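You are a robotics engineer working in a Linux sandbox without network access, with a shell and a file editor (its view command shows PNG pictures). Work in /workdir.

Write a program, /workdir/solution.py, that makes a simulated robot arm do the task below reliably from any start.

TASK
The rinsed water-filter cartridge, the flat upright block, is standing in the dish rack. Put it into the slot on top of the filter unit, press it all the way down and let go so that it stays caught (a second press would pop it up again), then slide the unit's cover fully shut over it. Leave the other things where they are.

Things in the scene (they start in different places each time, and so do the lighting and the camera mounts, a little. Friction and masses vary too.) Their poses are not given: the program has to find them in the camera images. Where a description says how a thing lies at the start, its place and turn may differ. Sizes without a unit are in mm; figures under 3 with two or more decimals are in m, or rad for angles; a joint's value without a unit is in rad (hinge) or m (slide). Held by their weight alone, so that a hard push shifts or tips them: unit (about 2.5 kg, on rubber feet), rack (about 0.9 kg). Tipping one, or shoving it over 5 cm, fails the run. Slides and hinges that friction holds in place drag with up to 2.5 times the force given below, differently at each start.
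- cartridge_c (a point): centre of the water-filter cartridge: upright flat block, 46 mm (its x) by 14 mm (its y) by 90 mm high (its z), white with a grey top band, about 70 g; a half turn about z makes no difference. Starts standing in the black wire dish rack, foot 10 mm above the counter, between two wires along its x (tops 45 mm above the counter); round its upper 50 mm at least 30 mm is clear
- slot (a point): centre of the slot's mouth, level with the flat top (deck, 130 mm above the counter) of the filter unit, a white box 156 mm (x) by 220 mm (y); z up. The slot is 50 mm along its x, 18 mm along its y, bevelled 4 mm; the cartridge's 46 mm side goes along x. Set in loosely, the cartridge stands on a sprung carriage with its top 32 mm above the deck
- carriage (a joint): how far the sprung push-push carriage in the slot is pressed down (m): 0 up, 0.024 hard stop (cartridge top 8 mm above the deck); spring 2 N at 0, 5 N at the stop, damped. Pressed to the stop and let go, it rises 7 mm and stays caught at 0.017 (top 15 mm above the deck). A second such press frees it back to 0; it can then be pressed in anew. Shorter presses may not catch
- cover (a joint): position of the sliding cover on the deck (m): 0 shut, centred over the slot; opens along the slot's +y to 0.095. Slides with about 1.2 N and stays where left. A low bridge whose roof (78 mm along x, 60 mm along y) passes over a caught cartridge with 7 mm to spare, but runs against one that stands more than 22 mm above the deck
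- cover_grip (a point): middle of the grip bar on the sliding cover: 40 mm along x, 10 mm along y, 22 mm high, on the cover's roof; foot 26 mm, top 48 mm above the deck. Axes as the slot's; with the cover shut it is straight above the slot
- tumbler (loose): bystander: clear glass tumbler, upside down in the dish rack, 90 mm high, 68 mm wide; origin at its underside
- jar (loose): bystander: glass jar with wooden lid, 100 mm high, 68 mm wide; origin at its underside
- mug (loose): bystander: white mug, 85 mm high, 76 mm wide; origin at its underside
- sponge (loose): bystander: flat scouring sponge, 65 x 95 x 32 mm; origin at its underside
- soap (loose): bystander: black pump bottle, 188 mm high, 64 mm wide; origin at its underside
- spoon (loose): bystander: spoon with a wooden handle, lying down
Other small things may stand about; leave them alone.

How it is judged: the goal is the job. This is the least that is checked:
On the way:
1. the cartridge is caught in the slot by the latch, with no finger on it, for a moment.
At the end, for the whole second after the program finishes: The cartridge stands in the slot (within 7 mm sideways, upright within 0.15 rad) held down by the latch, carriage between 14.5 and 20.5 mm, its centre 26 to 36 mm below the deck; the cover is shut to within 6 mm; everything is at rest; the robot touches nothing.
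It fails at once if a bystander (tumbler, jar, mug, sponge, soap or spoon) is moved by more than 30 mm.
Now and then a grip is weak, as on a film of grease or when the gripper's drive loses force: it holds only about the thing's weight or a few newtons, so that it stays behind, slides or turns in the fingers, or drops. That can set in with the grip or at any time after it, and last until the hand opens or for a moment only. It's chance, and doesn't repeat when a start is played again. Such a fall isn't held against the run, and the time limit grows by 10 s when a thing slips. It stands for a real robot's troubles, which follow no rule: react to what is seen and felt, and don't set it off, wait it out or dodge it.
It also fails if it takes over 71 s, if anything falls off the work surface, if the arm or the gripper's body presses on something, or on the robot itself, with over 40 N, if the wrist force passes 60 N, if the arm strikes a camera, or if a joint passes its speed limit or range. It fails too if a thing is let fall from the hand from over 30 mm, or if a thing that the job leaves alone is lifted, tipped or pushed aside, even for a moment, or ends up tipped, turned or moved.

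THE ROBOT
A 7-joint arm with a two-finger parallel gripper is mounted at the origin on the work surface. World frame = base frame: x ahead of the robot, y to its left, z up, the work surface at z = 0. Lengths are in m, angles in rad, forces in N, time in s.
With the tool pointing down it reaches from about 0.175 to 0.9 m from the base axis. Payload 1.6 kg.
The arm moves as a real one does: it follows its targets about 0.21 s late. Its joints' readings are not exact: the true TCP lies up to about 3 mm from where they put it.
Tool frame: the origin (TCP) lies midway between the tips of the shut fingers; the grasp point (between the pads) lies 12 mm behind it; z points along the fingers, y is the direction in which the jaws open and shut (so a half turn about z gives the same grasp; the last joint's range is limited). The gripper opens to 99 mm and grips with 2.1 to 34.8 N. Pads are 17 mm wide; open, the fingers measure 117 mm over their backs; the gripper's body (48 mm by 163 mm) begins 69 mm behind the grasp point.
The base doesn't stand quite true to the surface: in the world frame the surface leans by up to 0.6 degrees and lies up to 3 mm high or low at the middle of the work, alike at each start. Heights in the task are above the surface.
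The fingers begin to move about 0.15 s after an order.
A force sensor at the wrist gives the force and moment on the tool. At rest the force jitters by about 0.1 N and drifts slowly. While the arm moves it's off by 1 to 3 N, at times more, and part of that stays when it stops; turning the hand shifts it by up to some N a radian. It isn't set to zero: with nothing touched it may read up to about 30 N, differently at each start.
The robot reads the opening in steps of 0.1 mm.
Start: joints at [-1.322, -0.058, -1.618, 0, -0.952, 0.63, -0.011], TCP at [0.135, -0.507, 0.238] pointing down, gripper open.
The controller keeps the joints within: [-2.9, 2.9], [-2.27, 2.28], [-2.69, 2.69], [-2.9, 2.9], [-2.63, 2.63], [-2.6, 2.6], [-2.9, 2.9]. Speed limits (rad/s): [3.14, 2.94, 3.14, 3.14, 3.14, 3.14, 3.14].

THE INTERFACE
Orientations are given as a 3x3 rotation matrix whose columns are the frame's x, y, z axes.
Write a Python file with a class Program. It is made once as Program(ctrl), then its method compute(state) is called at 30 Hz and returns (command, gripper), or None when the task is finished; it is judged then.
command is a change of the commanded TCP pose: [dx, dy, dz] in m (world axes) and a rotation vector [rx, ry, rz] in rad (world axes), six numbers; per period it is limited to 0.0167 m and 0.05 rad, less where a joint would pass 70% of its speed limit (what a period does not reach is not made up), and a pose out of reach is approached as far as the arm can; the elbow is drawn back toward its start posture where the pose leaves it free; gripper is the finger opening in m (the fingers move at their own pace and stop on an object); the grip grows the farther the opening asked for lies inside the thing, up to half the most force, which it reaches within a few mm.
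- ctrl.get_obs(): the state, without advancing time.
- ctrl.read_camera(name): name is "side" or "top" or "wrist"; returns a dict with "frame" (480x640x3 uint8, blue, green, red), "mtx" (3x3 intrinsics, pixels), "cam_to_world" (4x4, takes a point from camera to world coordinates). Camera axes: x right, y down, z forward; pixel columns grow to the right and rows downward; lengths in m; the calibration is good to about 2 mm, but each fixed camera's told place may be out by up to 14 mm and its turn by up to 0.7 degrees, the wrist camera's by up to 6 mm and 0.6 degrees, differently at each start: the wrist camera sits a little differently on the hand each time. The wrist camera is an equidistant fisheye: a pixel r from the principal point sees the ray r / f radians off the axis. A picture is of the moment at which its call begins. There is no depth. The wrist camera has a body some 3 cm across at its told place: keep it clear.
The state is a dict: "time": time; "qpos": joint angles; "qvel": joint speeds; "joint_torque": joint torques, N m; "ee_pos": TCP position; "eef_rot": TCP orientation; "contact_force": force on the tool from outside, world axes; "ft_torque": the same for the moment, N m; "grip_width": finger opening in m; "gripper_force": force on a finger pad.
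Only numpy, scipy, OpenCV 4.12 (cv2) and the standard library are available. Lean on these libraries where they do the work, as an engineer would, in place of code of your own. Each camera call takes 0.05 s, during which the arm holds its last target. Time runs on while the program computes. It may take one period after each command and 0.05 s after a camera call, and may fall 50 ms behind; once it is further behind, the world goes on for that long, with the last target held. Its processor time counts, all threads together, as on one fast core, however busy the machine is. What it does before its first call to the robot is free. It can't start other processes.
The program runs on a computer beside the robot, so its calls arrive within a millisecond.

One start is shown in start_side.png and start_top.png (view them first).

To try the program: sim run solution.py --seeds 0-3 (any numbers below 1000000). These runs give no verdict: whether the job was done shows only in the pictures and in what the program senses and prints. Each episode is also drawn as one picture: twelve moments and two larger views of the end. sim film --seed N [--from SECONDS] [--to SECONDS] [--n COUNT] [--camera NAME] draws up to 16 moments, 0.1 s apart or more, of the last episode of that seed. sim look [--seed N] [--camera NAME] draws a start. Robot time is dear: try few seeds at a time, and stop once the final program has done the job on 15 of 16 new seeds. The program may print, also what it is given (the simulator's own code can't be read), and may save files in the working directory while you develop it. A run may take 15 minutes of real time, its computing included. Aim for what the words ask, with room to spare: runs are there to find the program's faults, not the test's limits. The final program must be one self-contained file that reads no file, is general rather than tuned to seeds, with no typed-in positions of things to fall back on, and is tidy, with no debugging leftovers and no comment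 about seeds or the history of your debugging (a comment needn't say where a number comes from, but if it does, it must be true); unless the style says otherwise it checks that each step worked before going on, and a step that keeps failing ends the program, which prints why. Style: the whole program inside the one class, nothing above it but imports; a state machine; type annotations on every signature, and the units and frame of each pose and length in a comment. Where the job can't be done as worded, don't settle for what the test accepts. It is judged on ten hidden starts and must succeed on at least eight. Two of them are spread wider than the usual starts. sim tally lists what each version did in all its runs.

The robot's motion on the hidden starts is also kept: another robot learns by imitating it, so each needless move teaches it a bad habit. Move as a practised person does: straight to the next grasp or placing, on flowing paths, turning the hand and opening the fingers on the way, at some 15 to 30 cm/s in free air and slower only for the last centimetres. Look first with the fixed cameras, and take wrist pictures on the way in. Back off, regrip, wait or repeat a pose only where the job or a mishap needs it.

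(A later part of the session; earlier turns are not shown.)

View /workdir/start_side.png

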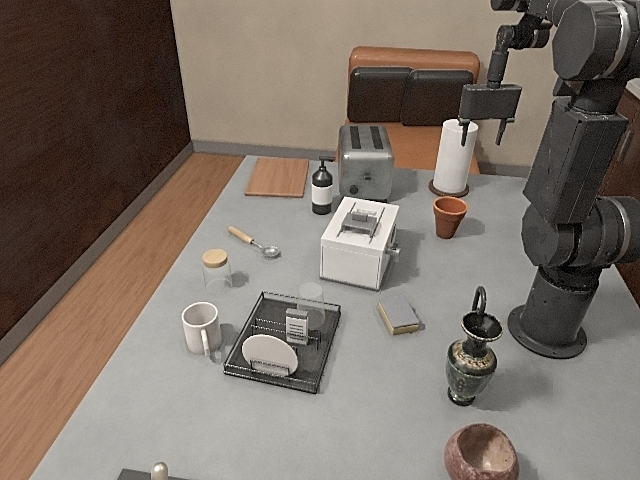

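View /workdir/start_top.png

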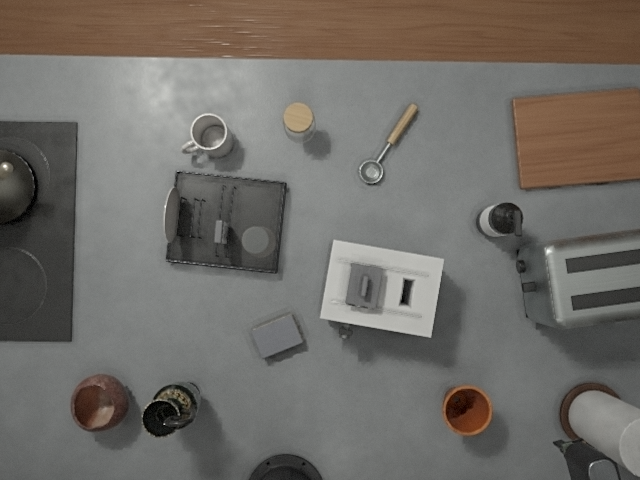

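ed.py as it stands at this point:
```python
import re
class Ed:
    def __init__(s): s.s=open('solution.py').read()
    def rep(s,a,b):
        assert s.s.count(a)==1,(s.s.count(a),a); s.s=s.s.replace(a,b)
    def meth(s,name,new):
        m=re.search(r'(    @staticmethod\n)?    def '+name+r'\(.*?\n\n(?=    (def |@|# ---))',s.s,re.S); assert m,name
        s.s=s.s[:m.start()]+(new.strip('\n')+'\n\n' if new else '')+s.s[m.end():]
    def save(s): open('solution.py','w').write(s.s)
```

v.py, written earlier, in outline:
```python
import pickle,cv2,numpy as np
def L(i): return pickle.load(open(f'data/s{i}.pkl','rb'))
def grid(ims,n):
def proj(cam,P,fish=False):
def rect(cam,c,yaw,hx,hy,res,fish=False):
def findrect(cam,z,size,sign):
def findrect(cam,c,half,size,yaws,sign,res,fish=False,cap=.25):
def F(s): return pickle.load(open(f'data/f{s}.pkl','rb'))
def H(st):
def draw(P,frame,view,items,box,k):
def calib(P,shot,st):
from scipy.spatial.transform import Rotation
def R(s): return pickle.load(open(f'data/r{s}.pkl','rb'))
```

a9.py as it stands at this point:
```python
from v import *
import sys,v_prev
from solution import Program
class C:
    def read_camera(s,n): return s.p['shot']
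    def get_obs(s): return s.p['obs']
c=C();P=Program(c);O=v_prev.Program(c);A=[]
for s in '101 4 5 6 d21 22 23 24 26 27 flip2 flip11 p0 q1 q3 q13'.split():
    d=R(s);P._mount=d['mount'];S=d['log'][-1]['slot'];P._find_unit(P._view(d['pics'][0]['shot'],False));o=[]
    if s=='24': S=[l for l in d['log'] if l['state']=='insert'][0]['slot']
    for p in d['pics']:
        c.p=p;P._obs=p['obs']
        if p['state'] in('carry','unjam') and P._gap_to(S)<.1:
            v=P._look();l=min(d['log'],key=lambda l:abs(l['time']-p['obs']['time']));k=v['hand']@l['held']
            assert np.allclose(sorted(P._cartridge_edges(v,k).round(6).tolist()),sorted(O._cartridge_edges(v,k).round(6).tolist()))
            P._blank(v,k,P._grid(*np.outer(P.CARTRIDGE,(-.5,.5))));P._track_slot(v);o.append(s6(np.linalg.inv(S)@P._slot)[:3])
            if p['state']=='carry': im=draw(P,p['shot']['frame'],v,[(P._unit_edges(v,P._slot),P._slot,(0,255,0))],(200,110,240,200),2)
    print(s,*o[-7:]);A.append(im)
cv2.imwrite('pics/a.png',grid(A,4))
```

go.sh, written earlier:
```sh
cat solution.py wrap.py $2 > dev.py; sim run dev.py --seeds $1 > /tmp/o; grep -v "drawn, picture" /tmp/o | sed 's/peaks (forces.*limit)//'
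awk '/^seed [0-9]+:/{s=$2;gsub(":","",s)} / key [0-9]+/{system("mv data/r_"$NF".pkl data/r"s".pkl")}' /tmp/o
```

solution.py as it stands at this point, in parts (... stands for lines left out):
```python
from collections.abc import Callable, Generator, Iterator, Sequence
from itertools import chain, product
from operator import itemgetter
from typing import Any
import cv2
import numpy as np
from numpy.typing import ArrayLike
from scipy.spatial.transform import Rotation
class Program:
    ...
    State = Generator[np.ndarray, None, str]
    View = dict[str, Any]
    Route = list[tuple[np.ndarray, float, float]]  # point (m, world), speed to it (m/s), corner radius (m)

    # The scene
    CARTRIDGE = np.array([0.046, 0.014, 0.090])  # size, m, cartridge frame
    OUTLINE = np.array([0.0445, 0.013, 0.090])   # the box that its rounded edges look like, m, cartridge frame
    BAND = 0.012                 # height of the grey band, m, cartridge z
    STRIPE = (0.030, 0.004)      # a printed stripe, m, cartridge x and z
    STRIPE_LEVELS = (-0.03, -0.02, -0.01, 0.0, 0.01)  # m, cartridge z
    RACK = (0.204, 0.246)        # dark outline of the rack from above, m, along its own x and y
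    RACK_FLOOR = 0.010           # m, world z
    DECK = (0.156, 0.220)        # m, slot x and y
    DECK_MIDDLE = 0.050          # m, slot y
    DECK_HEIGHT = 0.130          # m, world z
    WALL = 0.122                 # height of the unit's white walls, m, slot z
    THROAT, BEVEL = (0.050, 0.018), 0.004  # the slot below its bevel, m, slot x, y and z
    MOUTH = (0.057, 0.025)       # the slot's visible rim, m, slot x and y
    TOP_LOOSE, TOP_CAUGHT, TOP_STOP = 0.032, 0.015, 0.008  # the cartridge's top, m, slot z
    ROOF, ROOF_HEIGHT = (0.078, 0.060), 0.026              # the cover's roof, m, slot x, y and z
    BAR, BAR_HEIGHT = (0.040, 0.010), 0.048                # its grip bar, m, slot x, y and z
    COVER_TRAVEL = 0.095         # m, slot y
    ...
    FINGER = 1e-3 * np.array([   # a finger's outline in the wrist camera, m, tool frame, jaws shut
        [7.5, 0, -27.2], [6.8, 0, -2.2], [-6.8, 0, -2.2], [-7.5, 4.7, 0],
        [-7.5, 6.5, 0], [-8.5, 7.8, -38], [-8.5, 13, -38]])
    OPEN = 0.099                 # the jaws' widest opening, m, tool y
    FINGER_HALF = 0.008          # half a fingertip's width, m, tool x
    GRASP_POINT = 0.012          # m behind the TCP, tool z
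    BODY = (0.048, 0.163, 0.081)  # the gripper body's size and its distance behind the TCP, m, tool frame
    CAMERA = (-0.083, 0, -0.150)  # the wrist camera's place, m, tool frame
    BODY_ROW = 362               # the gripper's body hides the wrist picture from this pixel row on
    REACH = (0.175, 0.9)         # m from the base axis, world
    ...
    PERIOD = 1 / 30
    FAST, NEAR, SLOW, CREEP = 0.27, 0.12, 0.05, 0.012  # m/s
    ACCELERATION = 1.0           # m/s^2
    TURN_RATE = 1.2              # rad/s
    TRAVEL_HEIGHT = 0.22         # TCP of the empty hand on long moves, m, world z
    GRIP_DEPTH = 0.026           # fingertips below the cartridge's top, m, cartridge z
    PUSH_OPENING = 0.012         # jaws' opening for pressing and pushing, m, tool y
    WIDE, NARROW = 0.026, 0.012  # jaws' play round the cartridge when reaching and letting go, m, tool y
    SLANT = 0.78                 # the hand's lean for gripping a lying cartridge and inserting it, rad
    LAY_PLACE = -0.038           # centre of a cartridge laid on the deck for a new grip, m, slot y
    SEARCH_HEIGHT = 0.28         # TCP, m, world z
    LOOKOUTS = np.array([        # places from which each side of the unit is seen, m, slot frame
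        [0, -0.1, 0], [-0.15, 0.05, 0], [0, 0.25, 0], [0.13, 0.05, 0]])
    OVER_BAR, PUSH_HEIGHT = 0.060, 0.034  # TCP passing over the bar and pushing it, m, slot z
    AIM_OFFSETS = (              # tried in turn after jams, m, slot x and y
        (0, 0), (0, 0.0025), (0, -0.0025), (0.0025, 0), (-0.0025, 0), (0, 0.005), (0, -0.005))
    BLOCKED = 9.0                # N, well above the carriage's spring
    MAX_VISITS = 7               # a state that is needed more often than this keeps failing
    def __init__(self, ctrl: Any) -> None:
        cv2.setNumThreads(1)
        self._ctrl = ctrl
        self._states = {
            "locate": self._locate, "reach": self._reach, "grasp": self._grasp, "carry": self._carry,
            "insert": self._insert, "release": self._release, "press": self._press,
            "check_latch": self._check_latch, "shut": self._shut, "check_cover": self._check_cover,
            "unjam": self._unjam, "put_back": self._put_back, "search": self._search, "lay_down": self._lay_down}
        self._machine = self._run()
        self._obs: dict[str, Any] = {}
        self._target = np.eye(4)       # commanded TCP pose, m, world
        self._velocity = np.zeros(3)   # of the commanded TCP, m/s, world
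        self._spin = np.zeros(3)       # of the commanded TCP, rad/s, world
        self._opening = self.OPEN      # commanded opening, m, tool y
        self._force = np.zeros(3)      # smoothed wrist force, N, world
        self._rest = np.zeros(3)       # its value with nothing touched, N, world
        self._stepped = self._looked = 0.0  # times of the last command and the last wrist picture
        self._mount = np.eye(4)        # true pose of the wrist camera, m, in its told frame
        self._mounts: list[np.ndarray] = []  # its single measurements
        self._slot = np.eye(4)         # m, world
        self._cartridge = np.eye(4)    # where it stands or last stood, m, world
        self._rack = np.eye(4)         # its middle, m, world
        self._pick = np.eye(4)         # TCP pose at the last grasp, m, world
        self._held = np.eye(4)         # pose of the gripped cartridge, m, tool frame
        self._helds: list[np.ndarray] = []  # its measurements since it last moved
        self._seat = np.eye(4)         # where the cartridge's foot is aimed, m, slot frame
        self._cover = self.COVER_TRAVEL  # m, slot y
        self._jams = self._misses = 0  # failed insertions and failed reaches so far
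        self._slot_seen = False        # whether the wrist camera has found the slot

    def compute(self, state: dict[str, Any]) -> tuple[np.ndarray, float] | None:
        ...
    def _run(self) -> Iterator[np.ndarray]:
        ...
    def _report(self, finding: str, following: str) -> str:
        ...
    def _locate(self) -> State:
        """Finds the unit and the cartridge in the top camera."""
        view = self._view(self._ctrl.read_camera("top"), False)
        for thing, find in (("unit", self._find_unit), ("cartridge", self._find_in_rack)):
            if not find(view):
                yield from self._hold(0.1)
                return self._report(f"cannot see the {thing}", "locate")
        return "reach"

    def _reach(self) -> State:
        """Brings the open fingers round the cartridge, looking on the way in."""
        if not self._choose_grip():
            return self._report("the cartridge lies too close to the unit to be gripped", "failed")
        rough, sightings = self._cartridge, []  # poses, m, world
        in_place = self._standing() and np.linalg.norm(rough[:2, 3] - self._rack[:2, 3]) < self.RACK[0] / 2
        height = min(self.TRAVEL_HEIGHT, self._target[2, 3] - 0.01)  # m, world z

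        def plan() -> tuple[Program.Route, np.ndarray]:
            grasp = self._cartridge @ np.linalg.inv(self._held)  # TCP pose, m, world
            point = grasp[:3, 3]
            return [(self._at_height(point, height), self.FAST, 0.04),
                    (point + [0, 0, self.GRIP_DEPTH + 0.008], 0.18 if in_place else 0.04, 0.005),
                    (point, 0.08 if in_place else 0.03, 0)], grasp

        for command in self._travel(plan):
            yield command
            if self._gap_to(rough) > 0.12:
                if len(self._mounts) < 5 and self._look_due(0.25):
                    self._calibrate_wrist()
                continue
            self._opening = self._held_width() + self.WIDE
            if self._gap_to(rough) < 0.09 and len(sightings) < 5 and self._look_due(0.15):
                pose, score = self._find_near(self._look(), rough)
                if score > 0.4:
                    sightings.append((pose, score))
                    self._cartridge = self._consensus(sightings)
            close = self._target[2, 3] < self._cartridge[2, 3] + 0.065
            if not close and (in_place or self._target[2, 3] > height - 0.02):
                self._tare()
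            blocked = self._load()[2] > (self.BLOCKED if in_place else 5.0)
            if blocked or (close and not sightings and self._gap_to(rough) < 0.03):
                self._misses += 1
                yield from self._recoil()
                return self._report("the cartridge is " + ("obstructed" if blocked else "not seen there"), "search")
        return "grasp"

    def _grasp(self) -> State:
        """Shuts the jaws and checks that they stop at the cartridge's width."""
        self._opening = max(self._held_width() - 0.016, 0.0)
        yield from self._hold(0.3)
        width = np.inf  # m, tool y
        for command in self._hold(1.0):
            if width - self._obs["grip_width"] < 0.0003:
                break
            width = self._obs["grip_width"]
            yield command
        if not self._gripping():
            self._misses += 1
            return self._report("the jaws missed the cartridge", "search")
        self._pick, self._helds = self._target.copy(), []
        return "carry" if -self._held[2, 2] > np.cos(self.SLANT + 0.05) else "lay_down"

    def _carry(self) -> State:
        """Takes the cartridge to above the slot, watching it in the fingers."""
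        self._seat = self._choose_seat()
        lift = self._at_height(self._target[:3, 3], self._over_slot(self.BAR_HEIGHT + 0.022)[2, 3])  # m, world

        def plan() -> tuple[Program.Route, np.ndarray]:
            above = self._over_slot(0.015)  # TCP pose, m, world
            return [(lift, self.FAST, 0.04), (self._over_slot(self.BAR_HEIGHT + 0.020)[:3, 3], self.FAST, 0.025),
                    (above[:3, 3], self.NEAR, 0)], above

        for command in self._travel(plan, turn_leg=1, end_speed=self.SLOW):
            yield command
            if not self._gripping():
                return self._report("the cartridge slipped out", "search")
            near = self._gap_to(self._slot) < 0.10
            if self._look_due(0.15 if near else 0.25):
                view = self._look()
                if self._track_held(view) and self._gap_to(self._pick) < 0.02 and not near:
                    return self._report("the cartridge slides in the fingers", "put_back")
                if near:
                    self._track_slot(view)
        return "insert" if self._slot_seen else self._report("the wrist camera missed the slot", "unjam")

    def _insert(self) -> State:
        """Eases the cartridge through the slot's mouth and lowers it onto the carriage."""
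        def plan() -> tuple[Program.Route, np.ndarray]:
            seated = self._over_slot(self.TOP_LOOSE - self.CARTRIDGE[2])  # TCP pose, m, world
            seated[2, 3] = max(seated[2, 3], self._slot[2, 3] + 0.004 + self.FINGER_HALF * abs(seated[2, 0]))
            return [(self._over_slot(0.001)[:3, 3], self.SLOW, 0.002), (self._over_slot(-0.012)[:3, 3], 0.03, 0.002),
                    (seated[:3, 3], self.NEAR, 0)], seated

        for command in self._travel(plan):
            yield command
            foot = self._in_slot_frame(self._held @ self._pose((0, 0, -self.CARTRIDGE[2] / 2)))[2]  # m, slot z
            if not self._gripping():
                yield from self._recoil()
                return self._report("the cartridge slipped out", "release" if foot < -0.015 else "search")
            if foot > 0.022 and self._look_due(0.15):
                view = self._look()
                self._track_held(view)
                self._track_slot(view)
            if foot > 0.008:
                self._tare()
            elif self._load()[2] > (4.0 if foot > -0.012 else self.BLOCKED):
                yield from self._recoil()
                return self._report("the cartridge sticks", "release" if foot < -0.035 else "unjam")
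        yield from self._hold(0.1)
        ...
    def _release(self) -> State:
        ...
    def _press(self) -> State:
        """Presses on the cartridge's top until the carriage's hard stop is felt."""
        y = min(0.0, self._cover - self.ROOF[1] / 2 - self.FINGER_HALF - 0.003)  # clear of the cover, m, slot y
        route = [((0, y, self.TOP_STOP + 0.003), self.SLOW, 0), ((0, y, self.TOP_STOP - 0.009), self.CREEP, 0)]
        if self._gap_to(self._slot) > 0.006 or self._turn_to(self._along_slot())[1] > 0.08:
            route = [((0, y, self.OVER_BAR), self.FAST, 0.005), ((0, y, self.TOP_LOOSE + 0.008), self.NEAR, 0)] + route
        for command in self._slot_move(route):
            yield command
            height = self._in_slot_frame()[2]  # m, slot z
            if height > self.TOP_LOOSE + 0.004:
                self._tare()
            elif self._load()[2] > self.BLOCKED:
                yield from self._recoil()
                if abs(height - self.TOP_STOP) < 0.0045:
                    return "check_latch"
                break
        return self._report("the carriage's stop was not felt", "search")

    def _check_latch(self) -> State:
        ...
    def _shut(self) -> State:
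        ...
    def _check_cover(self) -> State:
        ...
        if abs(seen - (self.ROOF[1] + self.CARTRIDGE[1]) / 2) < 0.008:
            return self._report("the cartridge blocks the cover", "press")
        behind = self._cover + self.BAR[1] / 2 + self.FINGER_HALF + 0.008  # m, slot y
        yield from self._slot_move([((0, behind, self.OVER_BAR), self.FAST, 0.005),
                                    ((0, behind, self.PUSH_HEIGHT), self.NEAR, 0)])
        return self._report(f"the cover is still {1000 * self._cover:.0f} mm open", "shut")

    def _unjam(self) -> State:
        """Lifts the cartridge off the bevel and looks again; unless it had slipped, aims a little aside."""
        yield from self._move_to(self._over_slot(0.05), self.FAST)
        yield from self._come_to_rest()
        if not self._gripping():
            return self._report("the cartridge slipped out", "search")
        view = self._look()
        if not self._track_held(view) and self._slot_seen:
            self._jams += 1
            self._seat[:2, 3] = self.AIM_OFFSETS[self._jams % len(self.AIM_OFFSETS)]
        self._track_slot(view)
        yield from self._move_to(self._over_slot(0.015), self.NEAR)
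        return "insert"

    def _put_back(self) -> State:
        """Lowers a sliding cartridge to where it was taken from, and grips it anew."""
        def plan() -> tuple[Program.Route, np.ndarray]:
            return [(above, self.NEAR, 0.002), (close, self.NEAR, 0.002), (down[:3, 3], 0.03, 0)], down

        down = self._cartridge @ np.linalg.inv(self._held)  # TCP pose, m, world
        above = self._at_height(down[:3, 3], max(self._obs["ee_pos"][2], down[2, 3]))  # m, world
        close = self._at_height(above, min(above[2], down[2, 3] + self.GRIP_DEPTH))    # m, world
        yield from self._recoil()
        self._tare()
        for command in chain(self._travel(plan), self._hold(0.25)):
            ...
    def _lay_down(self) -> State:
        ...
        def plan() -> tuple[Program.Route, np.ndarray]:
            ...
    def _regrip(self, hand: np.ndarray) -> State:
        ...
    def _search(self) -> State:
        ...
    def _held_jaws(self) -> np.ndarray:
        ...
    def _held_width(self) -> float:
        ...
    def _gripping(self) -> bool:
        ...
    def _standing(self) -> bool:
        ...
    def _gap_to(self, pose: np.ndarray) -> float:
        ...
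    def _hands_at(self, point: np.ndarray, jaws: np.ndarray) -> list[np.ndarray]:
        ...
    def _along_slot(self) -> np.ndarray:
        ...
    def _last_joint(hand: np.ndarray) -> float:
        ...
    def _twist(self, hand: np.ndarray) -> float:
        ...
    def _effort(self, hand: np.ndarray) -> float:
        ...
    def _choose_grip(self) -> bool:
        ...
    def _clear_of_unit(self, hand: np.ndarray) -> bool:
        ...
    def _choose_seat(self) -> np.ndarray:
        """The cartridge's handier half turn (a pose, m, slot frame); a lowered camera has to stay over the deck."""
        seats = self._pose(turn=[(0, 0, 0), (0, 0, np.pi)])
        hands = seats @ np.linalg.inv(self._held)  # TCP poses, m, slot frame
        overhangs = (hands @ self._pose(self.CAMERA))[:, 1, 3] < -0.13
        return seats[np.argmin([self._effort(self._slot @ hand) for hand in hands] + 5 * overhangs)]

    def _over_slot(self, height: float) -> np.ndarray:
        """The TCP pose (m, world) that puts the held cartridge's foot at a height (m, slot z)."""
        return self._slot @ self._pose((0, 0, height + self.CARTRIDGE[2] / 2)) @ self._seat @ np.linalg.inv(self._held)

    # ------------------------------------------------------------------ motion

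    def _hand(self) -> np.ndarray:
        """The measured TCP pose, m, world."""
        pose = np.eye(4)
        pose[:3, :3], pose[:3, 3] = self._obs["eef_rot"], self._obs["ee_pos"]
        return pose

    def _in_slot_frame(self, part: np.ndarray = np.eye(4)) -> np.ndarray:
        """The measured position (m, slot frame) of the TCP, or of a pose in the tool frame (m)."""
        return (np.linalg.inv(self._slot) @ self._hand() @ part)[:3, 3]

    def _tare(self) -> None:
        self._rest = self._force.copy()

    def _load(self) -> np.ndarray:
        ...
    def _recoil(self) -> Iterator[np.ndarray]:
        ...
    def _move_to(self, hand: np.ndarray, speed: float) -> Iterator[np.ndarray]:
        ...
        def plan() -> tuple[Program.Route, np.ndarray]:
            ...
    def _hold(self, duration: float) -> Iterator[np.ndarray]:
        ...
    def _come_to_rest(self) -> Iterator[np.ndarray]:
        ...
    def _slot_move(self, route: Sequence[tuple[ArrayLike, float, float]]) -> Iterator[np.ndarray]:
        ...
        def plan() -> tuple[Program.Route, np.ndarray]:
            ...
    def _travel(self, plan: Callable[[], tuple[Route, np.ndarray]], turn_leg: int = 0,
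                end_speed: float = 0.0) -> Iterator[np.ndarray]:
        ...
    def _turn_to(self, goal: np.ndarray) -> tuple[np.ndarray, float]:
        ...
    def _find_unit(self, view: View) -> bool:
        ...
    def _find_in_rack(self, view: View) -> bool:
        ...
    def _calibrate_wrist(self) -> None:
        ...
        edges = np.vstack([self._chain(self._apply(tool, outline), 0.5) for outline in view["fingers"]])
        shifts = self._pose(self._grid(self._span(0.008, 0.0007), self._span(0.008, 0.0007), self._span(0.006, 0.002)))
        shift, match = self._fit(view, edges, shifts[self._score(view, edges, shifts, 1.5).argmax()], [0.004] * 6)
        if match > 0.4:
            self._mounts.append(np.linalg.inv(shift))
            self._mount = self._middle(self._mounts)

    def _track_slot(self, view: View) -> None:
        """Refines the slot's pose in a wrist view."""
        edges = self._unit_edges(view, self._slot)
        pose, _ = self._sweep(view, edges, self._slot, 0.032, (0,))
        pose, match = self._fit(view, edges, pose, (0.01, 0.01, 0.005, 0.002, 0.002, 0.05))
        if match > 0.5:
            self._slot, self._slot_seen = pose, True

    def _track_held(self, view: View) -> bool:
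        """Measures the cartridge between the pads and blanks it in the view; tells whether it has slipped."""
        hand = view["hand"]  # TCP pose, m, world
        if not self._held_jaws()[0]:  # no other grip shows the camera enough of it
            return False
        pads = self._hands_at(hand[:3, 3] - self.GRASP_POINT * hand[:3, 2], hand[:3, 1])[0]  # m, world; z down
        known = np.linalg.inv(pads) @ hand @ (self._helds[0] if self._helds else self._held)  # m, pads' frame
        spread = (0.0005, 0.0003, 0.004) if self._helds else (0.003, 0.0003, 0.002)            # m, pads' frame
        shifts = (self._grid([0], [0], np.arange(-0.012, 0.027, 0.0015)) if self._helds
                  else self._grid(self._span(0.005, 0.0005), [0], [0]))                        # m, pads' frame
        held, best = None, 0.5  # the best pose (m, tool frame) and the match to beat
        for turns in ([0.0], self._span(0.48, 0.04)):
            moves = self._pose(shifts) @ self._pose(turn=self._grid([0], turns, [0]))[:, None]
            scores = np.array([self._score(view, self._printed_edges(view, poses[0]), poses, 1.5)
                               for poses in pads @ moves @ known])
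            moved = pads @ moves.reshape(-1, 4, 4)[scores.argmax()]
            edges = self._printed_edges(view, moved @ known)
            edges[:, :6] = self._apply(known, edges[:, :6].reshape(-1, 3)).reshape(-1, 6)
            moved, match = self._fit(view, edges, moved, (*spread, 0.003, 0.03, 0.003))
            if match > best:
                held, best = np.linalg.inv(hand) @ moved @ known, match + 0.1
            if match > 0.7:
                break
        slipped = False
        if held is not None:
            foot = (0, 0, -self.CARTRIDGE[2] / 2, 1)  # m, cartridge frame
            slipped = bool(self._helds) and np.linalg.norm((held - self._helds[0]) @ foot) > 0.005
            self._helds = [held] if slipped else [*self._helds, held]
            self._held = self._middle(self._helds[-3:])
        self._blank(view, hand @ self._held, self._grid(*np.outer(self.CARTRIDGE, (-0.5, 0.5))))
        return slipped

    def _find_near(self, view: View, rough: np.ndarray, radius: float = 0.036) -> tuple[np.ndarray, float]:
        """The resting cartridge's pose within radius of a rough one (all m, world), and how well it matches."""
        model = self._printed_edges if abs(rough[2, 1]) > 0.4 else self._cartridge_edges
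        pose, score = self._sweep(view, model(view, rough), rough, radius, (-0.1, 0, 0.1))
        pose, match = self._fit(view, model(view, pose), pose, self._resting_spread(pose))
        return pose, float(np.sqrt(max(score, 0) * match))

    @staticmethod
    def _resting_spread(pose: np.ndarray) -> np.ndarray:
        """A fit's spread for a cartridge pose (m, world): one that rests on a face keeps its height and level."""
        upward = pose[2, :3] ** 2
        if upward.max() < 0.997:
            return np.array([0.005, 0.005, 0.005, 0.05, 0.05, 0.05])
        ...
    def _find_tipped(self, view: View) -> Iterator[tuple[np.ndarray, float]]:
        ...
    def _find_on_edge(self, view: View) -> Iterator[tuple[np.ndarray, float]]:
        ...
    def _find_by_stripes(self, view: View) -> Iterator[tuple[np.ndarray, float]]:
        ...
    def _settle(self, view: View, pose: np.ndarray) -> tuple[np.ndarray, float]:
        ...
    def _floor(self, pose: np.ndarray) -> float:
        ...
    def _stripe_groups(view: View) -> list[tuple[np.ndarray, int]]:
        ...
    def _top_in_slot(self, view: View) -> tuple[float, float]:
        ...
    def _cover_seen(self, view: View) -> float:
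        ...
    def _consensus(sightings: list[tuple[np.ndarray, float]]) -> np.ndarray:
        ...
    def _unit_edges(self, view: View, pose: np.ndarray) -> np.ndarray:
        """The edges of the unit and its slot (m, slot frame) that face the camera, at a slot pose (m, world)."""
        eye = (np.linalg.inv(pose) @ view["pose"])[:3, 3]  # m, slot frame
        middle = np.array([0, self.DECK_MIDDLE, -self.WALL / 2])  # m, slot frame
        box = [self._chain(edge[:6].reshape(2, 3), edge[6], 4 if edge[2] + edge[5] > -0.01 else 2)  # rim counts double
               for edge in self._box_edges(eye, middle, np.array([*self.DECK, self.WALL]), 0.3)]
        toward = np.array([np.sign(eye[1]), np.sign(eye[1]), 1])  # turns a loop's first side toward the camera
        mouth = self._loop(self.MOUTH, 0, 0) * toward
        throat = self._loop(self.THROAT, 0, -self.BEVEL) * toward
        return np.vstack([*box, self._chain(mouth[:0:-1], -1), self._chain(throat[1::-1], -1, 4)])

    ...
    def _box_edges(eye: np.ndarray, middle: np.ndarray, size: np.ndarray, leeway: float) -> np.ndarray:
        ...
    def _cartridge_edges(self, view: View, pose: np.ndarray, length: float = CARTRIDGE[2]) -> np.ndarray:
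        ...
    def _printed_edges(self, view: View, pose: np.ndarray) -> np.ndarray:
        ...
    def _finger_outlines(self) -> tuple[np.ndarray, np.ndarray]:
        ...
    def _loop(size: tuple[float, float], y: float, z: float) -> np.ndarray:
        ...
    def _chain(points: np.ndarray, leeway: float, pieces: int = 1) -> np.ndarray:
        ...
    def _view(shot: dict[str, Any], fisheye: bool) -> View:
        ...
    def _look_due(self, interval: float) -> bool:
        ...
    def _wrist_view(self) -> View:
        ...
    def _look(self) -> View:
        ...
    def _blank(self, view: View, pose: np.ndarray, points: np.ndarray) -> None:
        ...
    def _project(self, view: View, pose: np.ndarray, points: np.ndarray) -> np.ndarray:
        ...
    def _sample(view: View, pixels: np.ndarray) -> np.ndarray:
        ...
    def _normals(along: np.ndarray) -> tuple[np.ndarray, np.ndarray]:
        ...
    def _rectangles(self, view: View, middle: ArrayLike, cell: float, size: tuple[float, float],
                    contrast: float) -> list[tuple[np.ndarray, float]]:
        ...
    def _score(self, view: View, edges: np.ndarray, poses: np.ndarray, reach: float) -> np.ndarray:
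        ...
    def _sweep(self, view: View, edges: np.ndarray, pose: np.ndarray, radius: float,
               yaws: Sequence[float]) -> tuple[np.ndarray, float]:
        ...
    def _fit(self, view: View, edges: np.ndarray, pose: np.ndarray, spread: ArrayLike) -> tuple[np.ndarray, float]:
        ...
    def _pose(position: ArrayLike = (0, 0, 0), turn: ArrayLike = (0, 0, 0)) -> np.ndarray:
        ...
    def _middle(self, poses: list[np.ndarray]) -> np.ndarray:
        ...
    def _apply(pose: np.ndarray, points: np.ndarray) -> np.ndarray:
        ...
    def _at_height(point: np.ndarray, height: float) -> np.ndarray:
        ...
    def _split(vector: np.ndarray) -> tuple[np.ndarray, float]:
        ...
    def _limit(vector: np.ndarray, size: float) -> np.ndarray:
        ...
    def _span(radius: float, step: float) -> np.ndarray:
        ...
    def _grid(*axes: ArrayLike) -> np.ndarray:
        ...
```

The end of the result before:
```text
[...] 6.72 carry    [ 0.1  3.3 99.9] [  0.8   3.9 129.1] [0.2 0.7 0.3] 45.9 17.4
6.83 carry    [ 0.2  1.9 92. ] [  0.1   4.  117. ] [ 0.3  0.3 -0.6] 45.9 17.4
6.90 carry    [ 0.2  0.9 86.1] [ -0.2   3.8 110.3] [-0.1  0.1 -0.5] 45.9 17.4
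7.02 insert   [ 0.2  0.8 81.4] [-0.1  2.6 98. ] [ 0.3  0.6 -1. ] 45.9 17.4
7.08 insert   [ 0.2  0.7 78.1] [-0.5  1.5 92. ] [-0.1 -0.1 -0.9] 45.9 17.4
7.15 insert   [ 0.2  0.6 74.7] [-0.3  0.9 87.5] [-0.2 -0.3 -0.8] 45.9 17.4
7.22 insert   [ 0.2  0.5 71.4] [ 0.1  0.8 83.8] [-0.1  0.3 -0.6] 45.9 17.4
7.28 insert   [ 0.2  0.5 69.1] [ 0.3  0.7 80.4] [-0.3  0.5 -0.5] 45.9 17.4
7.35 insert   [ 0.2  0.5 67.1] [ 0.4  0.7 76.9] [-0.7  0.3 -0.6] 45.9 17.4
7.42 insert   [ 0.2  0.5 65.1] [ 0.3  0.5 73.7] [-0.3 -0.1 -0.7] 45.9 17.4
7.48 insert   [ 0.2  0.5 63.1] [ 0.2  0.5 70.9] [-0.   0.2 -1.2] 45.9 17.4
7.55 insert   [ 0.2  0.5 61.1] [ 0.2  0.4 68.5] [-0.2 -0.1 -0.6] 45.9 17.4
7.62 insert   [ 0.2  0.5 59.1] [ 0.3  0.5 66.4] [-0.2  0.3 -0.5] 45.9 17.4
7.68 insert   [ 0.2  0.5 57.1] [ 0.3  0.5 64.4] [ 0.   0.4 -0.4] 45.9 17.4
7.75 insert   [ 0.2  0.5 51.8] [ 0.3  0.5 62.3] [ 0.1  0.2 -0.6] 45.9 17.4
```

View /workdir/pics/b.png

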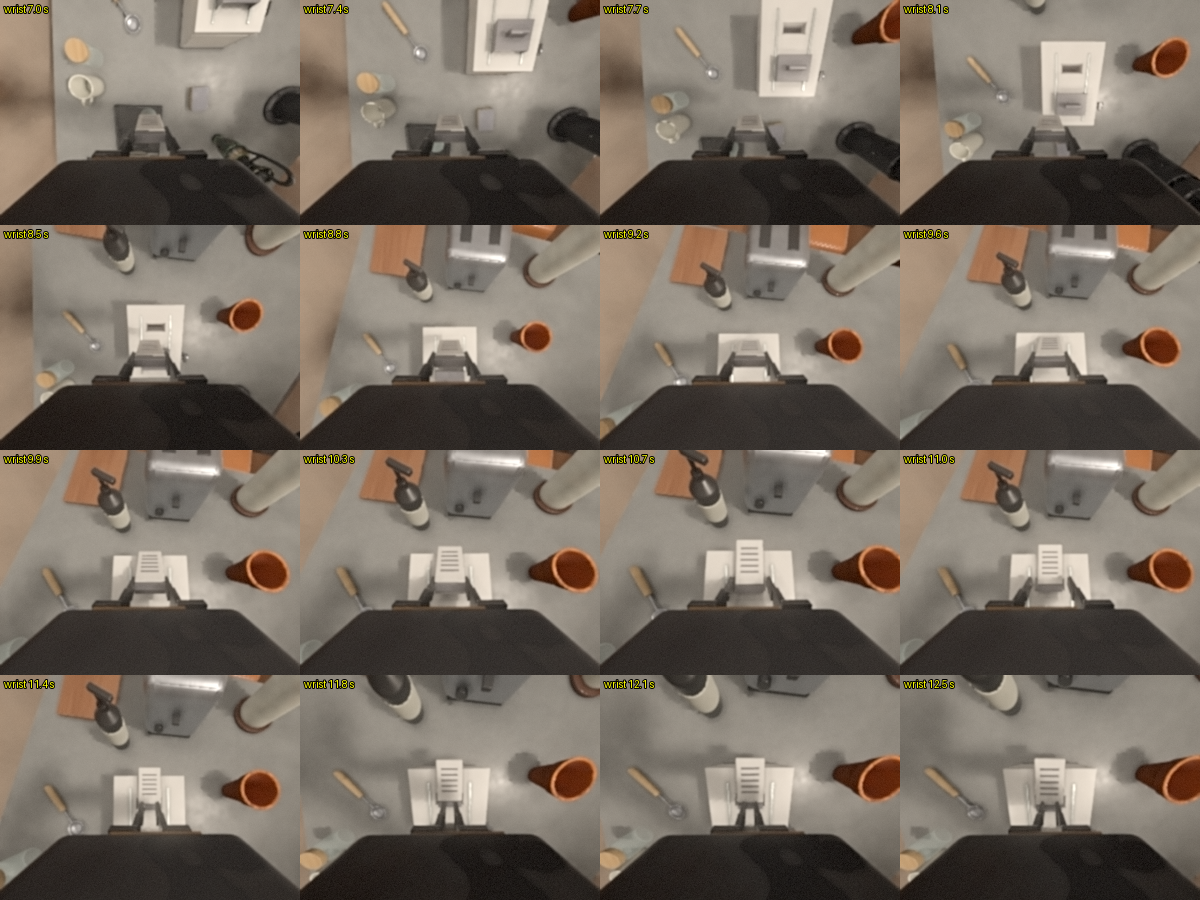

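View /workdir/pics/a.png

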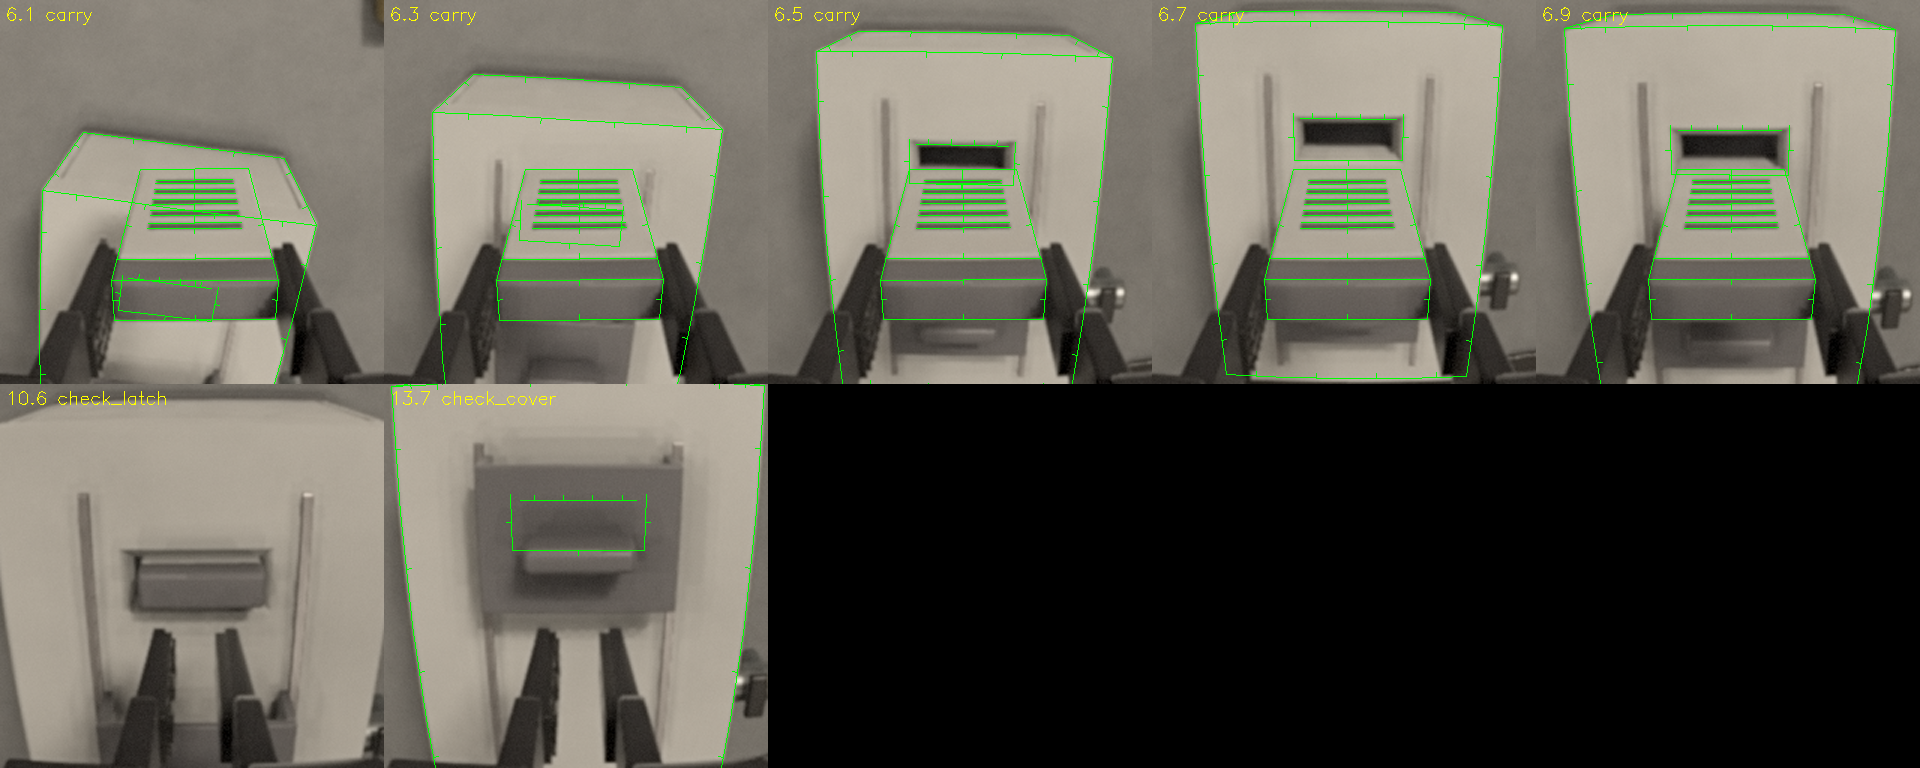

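```bash
cd /workdir; cp data/r101.pkl data/r101b.pkl; cp solution.py v_prev.py; cat > e13.py <<'E'
from ed import Ed
e=Ed()
e.meth('_track_held','''
    def _track_held(self, view: View) -> bool:
        """Measures the cartridge between the pads and blanks it in the view; tells whether it has slipped.

        One view hardly shows how far away it is, so it keeps the depth of its grip until it clearly slips.
        """
        if not self._held_jaws()[0]:  # no other grip shows the camera enough of it
            return False
        aside = self._grid(self._span(0.004, 0.0005), [0], [0])       # m, pads' frame
        down = self._grid([0], [0], np.arange(-0.021, 0.027, 0.0015))  # m, pads' frame
        held, match = self._between_pads(view, self._gripped, aside, [0.0], (0.003, 0.0003, 0.001))
        slipped = False
        if match < 0.8:
            moved, better = self._between_pads(view, self._held, down, self._span(0.48, 0.04), (0.0005, 0.0003, 0.004))
            slipped = better > max(match + 0.05, 0.5) and np.linalg.norm((moved - self._held) @ self.FOOT) > 0.004
            if slipped:
                held, match, self._gripped, self._helds = moved, better, moved, []
        if match > 0.5:
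            self._helds.append(held)
            self._held = self._middle(self._helds[-5:])
        self._blank(view, view["hand"] @ self._held, self._grid(*np.outer(self.CARTRIDGE, (-0.5, 0.5))))
        return bool(slipped)

    def _between_pads(self, view: View, held: np.ndarray, shifts: np.ndarray, turns: ArrayLike,
                      spread: tuple[float, float, float]) -> tuple[np.ndarray, float]:
        """The best shifted and turned variant of a cartridge pose (m, tool frame), and its match.

        The shifts and the spread are in m, in the pads' frame: at the grasp point, y along the jaws, z downward.
        """
        hand = view["hand"]  # TCP pose, m, world
        pads = self._hands_at(hand[:3, 3] - self.GRASP_POINT * hand[:3, 2], hand[:3, 1])[0]  # m, world
        known = np.linalg.inv(pads) @ hand @ held                                            # m, pads' frame
        trials = pads @ self._pose(shifts) @ self._pose(turn=self._grid([0], turns, [0]))[:, None]  # m, world
        scores = [self._score(view, self._printed_edges(view, poses[0]), poses, 1.5) for poses in trials @ known]
        moved = trials.reshape(-1, 4, 4)[np.argmax(scores)]
        edges = self._printed_edges(view, moved @ known)
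        edges[:, :6] = self._apply(known, edges[:, :6].reshape(-1, 3)).reshape(-1, 6)
        moved, match = self._fit(view, edges, moved, (*spread, 0.003, 0.03, 0.003))
        return np.linalg.inv(hand) @ moved @ known, match
''')
e.rep("    BAND = 0.012 ","    FOOT = np.array([0, 0, -0.045, 1])           # the middle of its foot, m, cartridge frame\n    BAND = 0.012 ")
e.rep("        self._seat = np.eye(4)  ","        self._gripped = np.eye(4)      # that pose at the grasp or the last slip, m, tool frame\n        self._righted = np.eye(4)      # that pose as the hand's lean makes up for it, m, tool frame\n        self._seat = np.eye(4)  ")
e.rep("        self._pick, self._helds = self._target.copy(), []\n","        self._pick, self._helds = self._target.copy(), []\n        self._gripped = self._righted = self._held\n")
e.meth('_over_slot','''
    def _over_slot(self, height: float) -> np.ndarray:
        """The TCP pose (m, world) that puts the held cartridge's foot at a height (m, slot z)."""
        foot = self._righted.copy()  # m, tool frame
        foot[:, 3] = self._held @ self.FOOT
        return self._slot @ self._pose((0, 0, height)) @ self._seat @ np.linalg.inv(foot)

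    def _foot_height(self) -> float:
        """Where the held cartridge's foot is, m, slot z."""
        return float((np.linalg.inv(self._slot) @ self._hand() @ self._held @ self.FOOT)[2])

    def _askew(self) -> bool:
        """Whether the cartridge has turned in the fingers by more than the slot forgives."""
        return self._held[:3, 2] @ self._righted[:3, 2] < np.cos(0.045)
''')
e.meth('_in_slot_frame','''
    def _in_slot_frame(self) -> np.ndarray:
        """The measured TCP position, m, slot frame."""
        return (np.linalg.inv(self._slot) @ self._hand())[:3, 3]
''')
e.rep('''        return "insert" if self._slot_seen else self._report("the wrist camera missed the slot", "unjam")''','''        if not self._slot_seen:
            return self._report("the wrist camera missed the slot", "unjam")
        return self._report("the cartridge has turned in the fingers", "unjam") if self._askew() else "insert"''')
a=e.s.index("        for command in self._travel(plan):\n            yield command\n            foot =");b=e.s.index("        yield from self._hold(0.1)\n        return \"release\"")
e.s=e.s[:a]+'''        entered = False
        for command in self._travel(plan):
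            yield command
            foot = self._foot_height()  # m, slot z
            if not self._gripping():
                yield from self._recoil()
                return self._report("the cartridge slipped out", "release" if foot < -0.015 else "search")
            if foot > 0.008:
                self._tare()
            stuck = self._load()[2] > (self.BLOCKED if entered else 4.0)
            if not stuck and not entered and foot < -0.012:
                entered = True  # a weak grip gives way on the bevel without any force to tell of it
                stuck = self._track_held(self._look()) and self._foot_height() > foot + 0.002
            if stuck:
                self._jams += 1
                yield from self._recoil()
                return self._report("the cartridge sticks", "release" if foot < -0.035 else "unjam")
'''+e.s[b:]
e.meth('_unjam','''
    def _unjam(self) -> State:
        """Holds the cartridge still over the slot, rights it and aims anew, after a jam a little aside.

        The hand leans only here, at rest: on the move it would chase a cartridge that swings freely.
        """
        for righting in (True, False):
            yield from chain(self._move_to(self._over_slot(0.05), self.NEAR), self._come_to_rest())
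            if not self._gripping():
                return self._report("the cartridge slipped out", "search")
            view = self._look()
            self._track_held(view)
            self._track_slot(view)
            if not (righting and self._askew()):
                break
            self._righted, self._jams = self._held, 0
        self._seat[:2, 3] = self.AIM_OFFSETS[self._jams % len(self.AIM_OFFSETS)]
        yield from self._move_to(self._over_slot(0.015), self.NEAR)
        return "insert"
''')
e.s=e.s.replace("unjam","realign")
e.rep('''            "realign": self._realign, "put_back": self._put_back, "search": self._search, "lay_down": self._lay_down}''','''            "realign": self._realign, "put_back": self._put_back, "search": self._search, "lay_down": self._lay_down}''')
e.rep("4 if edge[2] + edge[5] > -0.01 else 2)  # rim counts double","4 if abs(edge[1] - edge[4]) > 0.1 else 2)")
e.meth('_track_slot','''
    def _track_slot(self, view: View) -> None:
        """Refines the slot's pose in a wrist view."""
        edges = self._unit_edges(view, self._slot)
        pose, _ = self._sweep(view, edges, self._slot, 0.032, (0,))
        pose, match = self._fit(view, edges, pose, (0.01, 0.01, 0.005, 1e-4, 1e-4, 0.05))
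        # The rim and the foot of the near wall lie close in the picture, so the fit may confuse them.
        poses = pose @ self._pose(self._grid([0], self._span(0.005, 0.0002), [0]))  # m, world
        if match > 0.4:
            self._slot, self._slot_seen = poses[self._score(view, edges, poses, 1.0).argmax()], True
''')
e.save()
E
python3 e13.py; cat > a9.py <<'E'
from v import *
import sys,time
from solution import Program
class C:
    def read_camera(s,n): return s.p['shot']
    def get_obs(s): return s.p['obs']
c=C();P=Program(c);T=0
for s in '101b 4 5 6 d21 22 23 24 26 27 flip2 flip11 p0 p1 p2 q1 q3 q13'.split():
    d=R(s);P._mount=d['mount'];P._find_unit(P._view(d['pics'][0]['shot'],False));o=[];h=[];last=''
    S=[l for l in d['log'] if l['state']=='insert'][-1]['slot']
    for p in d['pics']:
        c.p=p;P._obs=p['obs']
        if p['state']=='carry' and last!='carry':
            P._held=P._gripped=P._righted=[l for l in d['log'] if l['state']=='grasp' and l['time']<p['obs']['time']][-1]['held'];P._helds=[]
        last=p['state']
        if p['state'] in('carry','unjam','insert'):
            t=time.time();v=P._look();r=P._track_held(v);f=P._held@P.FOOT*1e3;h.append(f"{p['state'][0]}{'!'*r}{'A'*int(P._askew())}{f[0]:.1f}/{f[2]:.0f}")
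            if P._gap_to(S)<.1 and last!='insert':P._track_slot(v);o.append(s6(np.linalg.inv(S)@P._slot)[1])
            T=max(T,time.time()-t)
    print(s,'slot y',*o[-7:],'\n     ',*h[:14],'used',([l for l in d['log'] if l['state']=='insert'][-1]['held']@P.FOOT*1e3)[[0,2]].round(1))
print(T)
E
python3 a9.py
```

```text
101b slot y 1.9 1.5 1.4 0.5 0.7 
      c0.0/64 c-0.1/64 c-0.1/64 c0.1/64 c0.2/64 c-1.3/64 c-1.1/64 c-1.1/65 c-1.3/64 c-1.5/64 c-1.7/64 c-1.9/64 used [ 0.3 68.9]
4 slot y -1.3 -0.2 0.3 0.3 
      c0.3/64 c0.1/64 c0.2/64 c0.2/64 c0.2/64 c0.2/64 c0.2/64 c0.2/64 c0.3/64 c0.3/64 c0.5/64 c0.6/64 i0.6/64 used [ 0.3 62.4]
5 slot y 0.9 -0.0 0.1 0.3 
      c-0.5/64 c-0.6/64 c-0.6/64 c-0.6/64 c-0.6/64 c-0.6/64 c-0.4/64 c-0.4/64 c-0.3/64 c-0.2/64 c-0.2/64 c-0.0/64 c-0.0/64 i-0.1/64 used [-0.4 62.9]
6 slot y -0.9 -0.8 0.0 0.2 
      c-0.2/64 c0.0/64 c0.0/64 c-0.0/64 c0.0/64 c0.1/64 c0.1/64 c0.2/64 c0.2/64 c0.3/64 c0.4/64 c0.4/64 i0.1/64 used [ 0.  63.1]
d21 slot y -1.3 -0.5 0.3 -0.5 0.7 0.7 -1.1 
      c0.3/64 c0.4/64 c0.5/64 c0.5/64 c0.5/64 c0.5/64 c0.9/64 c0.8/64 c!A1.7/81 c!A-5.5/85 c!A17.6/72 c!A56.7/52 cA56.5/51 c!A49.2/46 used [53.9 48.2]
22 slot y 0.0 -0.9 -0.3 -0.4 
      c0.1/64 c-0.3/64 c-0.4/63 c-0.1/64 c-0.2/64 c-0.2/64 c-0.0/64 c0.1/64 c0.2/64 c0.4/64 c0.4/64 c0.3/64 c0.2/64 c0.1/64 used [-0.  62.9]
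23 slot y -2.2 -2.1 -0.5 -0.5 0.2 0.4 -1.0 
      c0.8/64 c0.7/64 c0.7/64 c0.6/64 c0.7/64 c0.6/64 c0.7/64 c!0.7/69 c0.7/69 c49.4/50 c49.4/50 c!52.6/47 c52.8/47 c52.7/47 used [55.  48.4]
24 slot y 0.3 -0.2 -0.2 -0.0 
      c0.3/64 c-0.1/64 c-0.1/64 c-0.1/64 c-0.1/64 c-0.1/64 c0.0/64 c0.2/64 c0.3/64 c0.3/64 c0.5/64 c0.5/64 used [ 0.5 63.7]
26 slot y -3.9 -1.1 0.4 0.2 
      c0.6/64 c0.4/64 c0.3/64 c0.3/64 c0.3/64 c0.2/64 c0.2/64 c0.2/64 c0.2/64 c0.2/64 c0.5/64 c0.5/64 used [ 0.5 64. ]
27 slot y 1.2 1.5 1.2 1.4 1.1 0.5 0.2 
      c-0.1/63 c0.0/64 c0.1/64 c49.4/49 c49.4/49 c49.4/49 c49.4/49 c49.4/49 c49.4/49 c49.4/49 c49.4/49 c49.4/49 c49.4/49 c49.4/49 used [49.4 49.4]
flip2 slot y -0.8 -0.2 -0.1 -0.4 -0.1 -0.1 
      c-0.6/64 c!-1.2/77 c-0.2/64 c!-1.0/77 c-0.5/64 c-0.7/64 c-0.8/64 c-0.8/64 c-0.7/64 c-0.7/64 c-0.7/64 c-0.6/64 c-0.7/64 c-0.7/64 used [-0.2 64. ]
flip11 slot y -1.8 -0.1 -0.6 0.1 
      c-0.7/64 c-0.5/64 c-0.5/64 c-0.6/64 c-0.6/64 c-0.6/64 c-0.6/64 c-0.6/64 c-0.5/64 c-0.5/64 c-0.6/64 c-0.7/64 i-0.8/64 used [-1.4 62.1]
p0 slot y 0.0 0.4 0.4 
      c0.5/64 c0.2/64 c0.1/64 c0.1/64 c0.1/64 c0.2/64 c0.1/64 c-0.1/64 c0.1/64 c0.2/64 i-0.0/64 used [ 0.7 62.4]
p1 slot y 0.7 0.2 0.4 
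      c0.2/64 c-0.4/64 c-0.7/64 c-0.8/64 c-0.9/64 c-1.0/64 c-0.9/64 c-0.7/64 c-0.5/64 i-0.4/64 used [ 2.  67.5]
p2 slot y -0.9 -0.7 0.5 0.5 
      c0.7/64 c0.8/64 c0.8/64 c0.8/64 c0.8/64 c0.8/64 c0.8/64 c0.5/64 c0.5/64 c0.4/64 i0.4/64 used [ 2.9 66. ]
q1 slot y 0.0 -0.6 -0.3 -0.5 
      c-0.0/64 c-0.3/64 c-0.5/64 c-0.5/64 c-0.5/64 c-0.5/64 c-0.5/64 c-0.4/64 c-0.4/64 c-0.4/64 c-0.3/64 i-0.5/64 used [ 0.4 64.3]
q3 slot y -0.2 -0.3 -0.3 -0.3 
      c0.2/64 c-0.0/64 c-0.0/64 c-0.1/64 c-0.1/64 c-0.1/64 c-0.2/64 c-0.2/64 c-0.2/64 c-0.3/64 c-0.3/64 i-0.6/64 used [ 0.7 64.3]
q13 slot y -1.5 -1.1 -0.8 -0.7 -0.8 
      c-0.3/64 c0.1/64 c0.2/64 c0.2/64 c0.2/64 c0.3/64 c0.3/64 c0.3/64 c0.4/64 c0.4/64 c0.5/64 c0.5/64 c0.5/64 u0.5/64 used [ 1.1 64. ]
0.03200387954711914
```

```bash
cd /workdir; cat > e14.py <<'E'
from ed import Ed
import re
e=Ed()
old=re.search(r'    def _track_held\(.*?\n\n(?=    def )',open('v_prev.py').read(),re.S).group(0)
e.meth('_between_pads','');e.meth('_track_held',old)
e.rep("np.arange(-0.012, 0.027, 0.0015)","np.arange(-0.018, 0.027, 0.0015)")
e.rep("            foot = (0, 0, -self.CARTRIDGE[2] / 2, 1)  # m, cartridge frame\n","")
e.rep("self._helds[0]) @ foot)","self._helds[0]) @ self.FOOT)")
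e.rep("        self._gripped = np.eye(4)      # that pose at the grasp or the last slip, m, tool frame\n","")
e.rep("self._gripped = self._righted = self._held","self._righted = self._held")
e.rep("# that pose as the hand's lean makes up for it,","# the held pose that the hand's lean makes up for,")
e.rep('''        if match > 0.4:
            self._slot, self._slot_seen = poses[self._score(view, edges, poses, 1.0).argmax()], True
''','''        pose = poses[self._score(view, edges, poses, 1.0).argmax()]
        if match > 0.4:
            agrees = np.linalg.norm(pose[:2, 3] - self._slot[:2, 3]) < 0.0025
            self._slots = [*self._slots[-2:], pose] if agrees else [pose]
            self._slot = self._middle(self._slots)
''')
e.rep("        self._slot_seen = False        # whether the wrist camera has found the slot\n","")
e.rep("        self._cartridge = np.eye(4) ","        self._slots: list[np.ndarray] = []  # its latest sightings in the wrist camera\n        self._cartridge = np.eye(4) ")
e.rep("if not self._slot_seen:","if not self._slots:")
e.rep('''        for righting in (True, False):
''','''        aim = self._over_slot(0)[:2, 3]  # m, world
        for righting in (True, False):
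''')
e.rep('''            self._righted, self._jams = self._held, 0
''','''            self._righted = self._held
        if np.linalg.norm(self._over_slot(0)[:2, 3] - aim) > 0.002:  # what was seen explains the jam
            self._jams = 0
''')
e.save()
E
python3 e14.py; python3 a9.py | cut -c1-200 | head -30; sh go.sh 101; sh go.sh 101; sh go.sh 206
```

```text
seed 101: ran (15.29 s, 0.07 s of it while the program computed)
  : {'wrist_N': 12.28, 'joint_speed': 0.28}
  printed:
    13.8 s: the cartridge is caught and the cover shut -> done
    locate@0.0 reach@0.0 grasp@3.5 carry@3.9 insert@7.0 release@8.3 press@8.9 [stop 8.9] check_latch@10.0 [top 0.015 0.50] shut@11.4 check_cover@13.0 [cover felt -0.2 seen 1.0] key 698975
1 run
seed 101: ran (15.28 s, 0.07 s of it while the program computed)
  : {'wrist_N': 12.14, 'joint_speed': 0.28}
  printed:
    13.8 s: the cartridge is caught and the cover shut -> done
    locate@0.0 reach@0.0 grasp@3.5 carry@3.9 insert@7.0 release@8.3 press@8.9 [stop 8.5] check_latch@10.0 [top 0.015 0.55] shut@11.4 check_cover@13.0 [cover felt 0.1 seen 1.0] key 698975
1 run
seed 206: ran (17.42 s, 0.07 s of it while the program computed)
  : {'wrist_N': 13.55, 'joint_speed': 0.23}
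  printed:
    16.0 s: the cartridge is caught and the cover shut -> done
    locate@0.0 reach@0.0 grasp@5.0 carry@5.3 insert@9.1 release@10.4 press@11.0 [stop 9.2] check_latch@12.1 [top 0.015 0.43] shut@13.5 check_cover@15.2 [cover felt -0.5 seen 0.5] key 491794
1 run
Traceback (most recent call last):
  File "/workdir/a9.py", line 17, in <module>
    t=time.time();v=P._look();r=P._track_held(v);f=P._held@P.FOOT*1e3;h.append(f"{p['state'][0]}{'!'*r}{'A'*int(P._askew())}{f[0]:.1f}/{f[2]:.0f}")
                                                                                                 ~~~^~
TypeError: can't multiply sequence by non-int of type 'numpy.bool'
```

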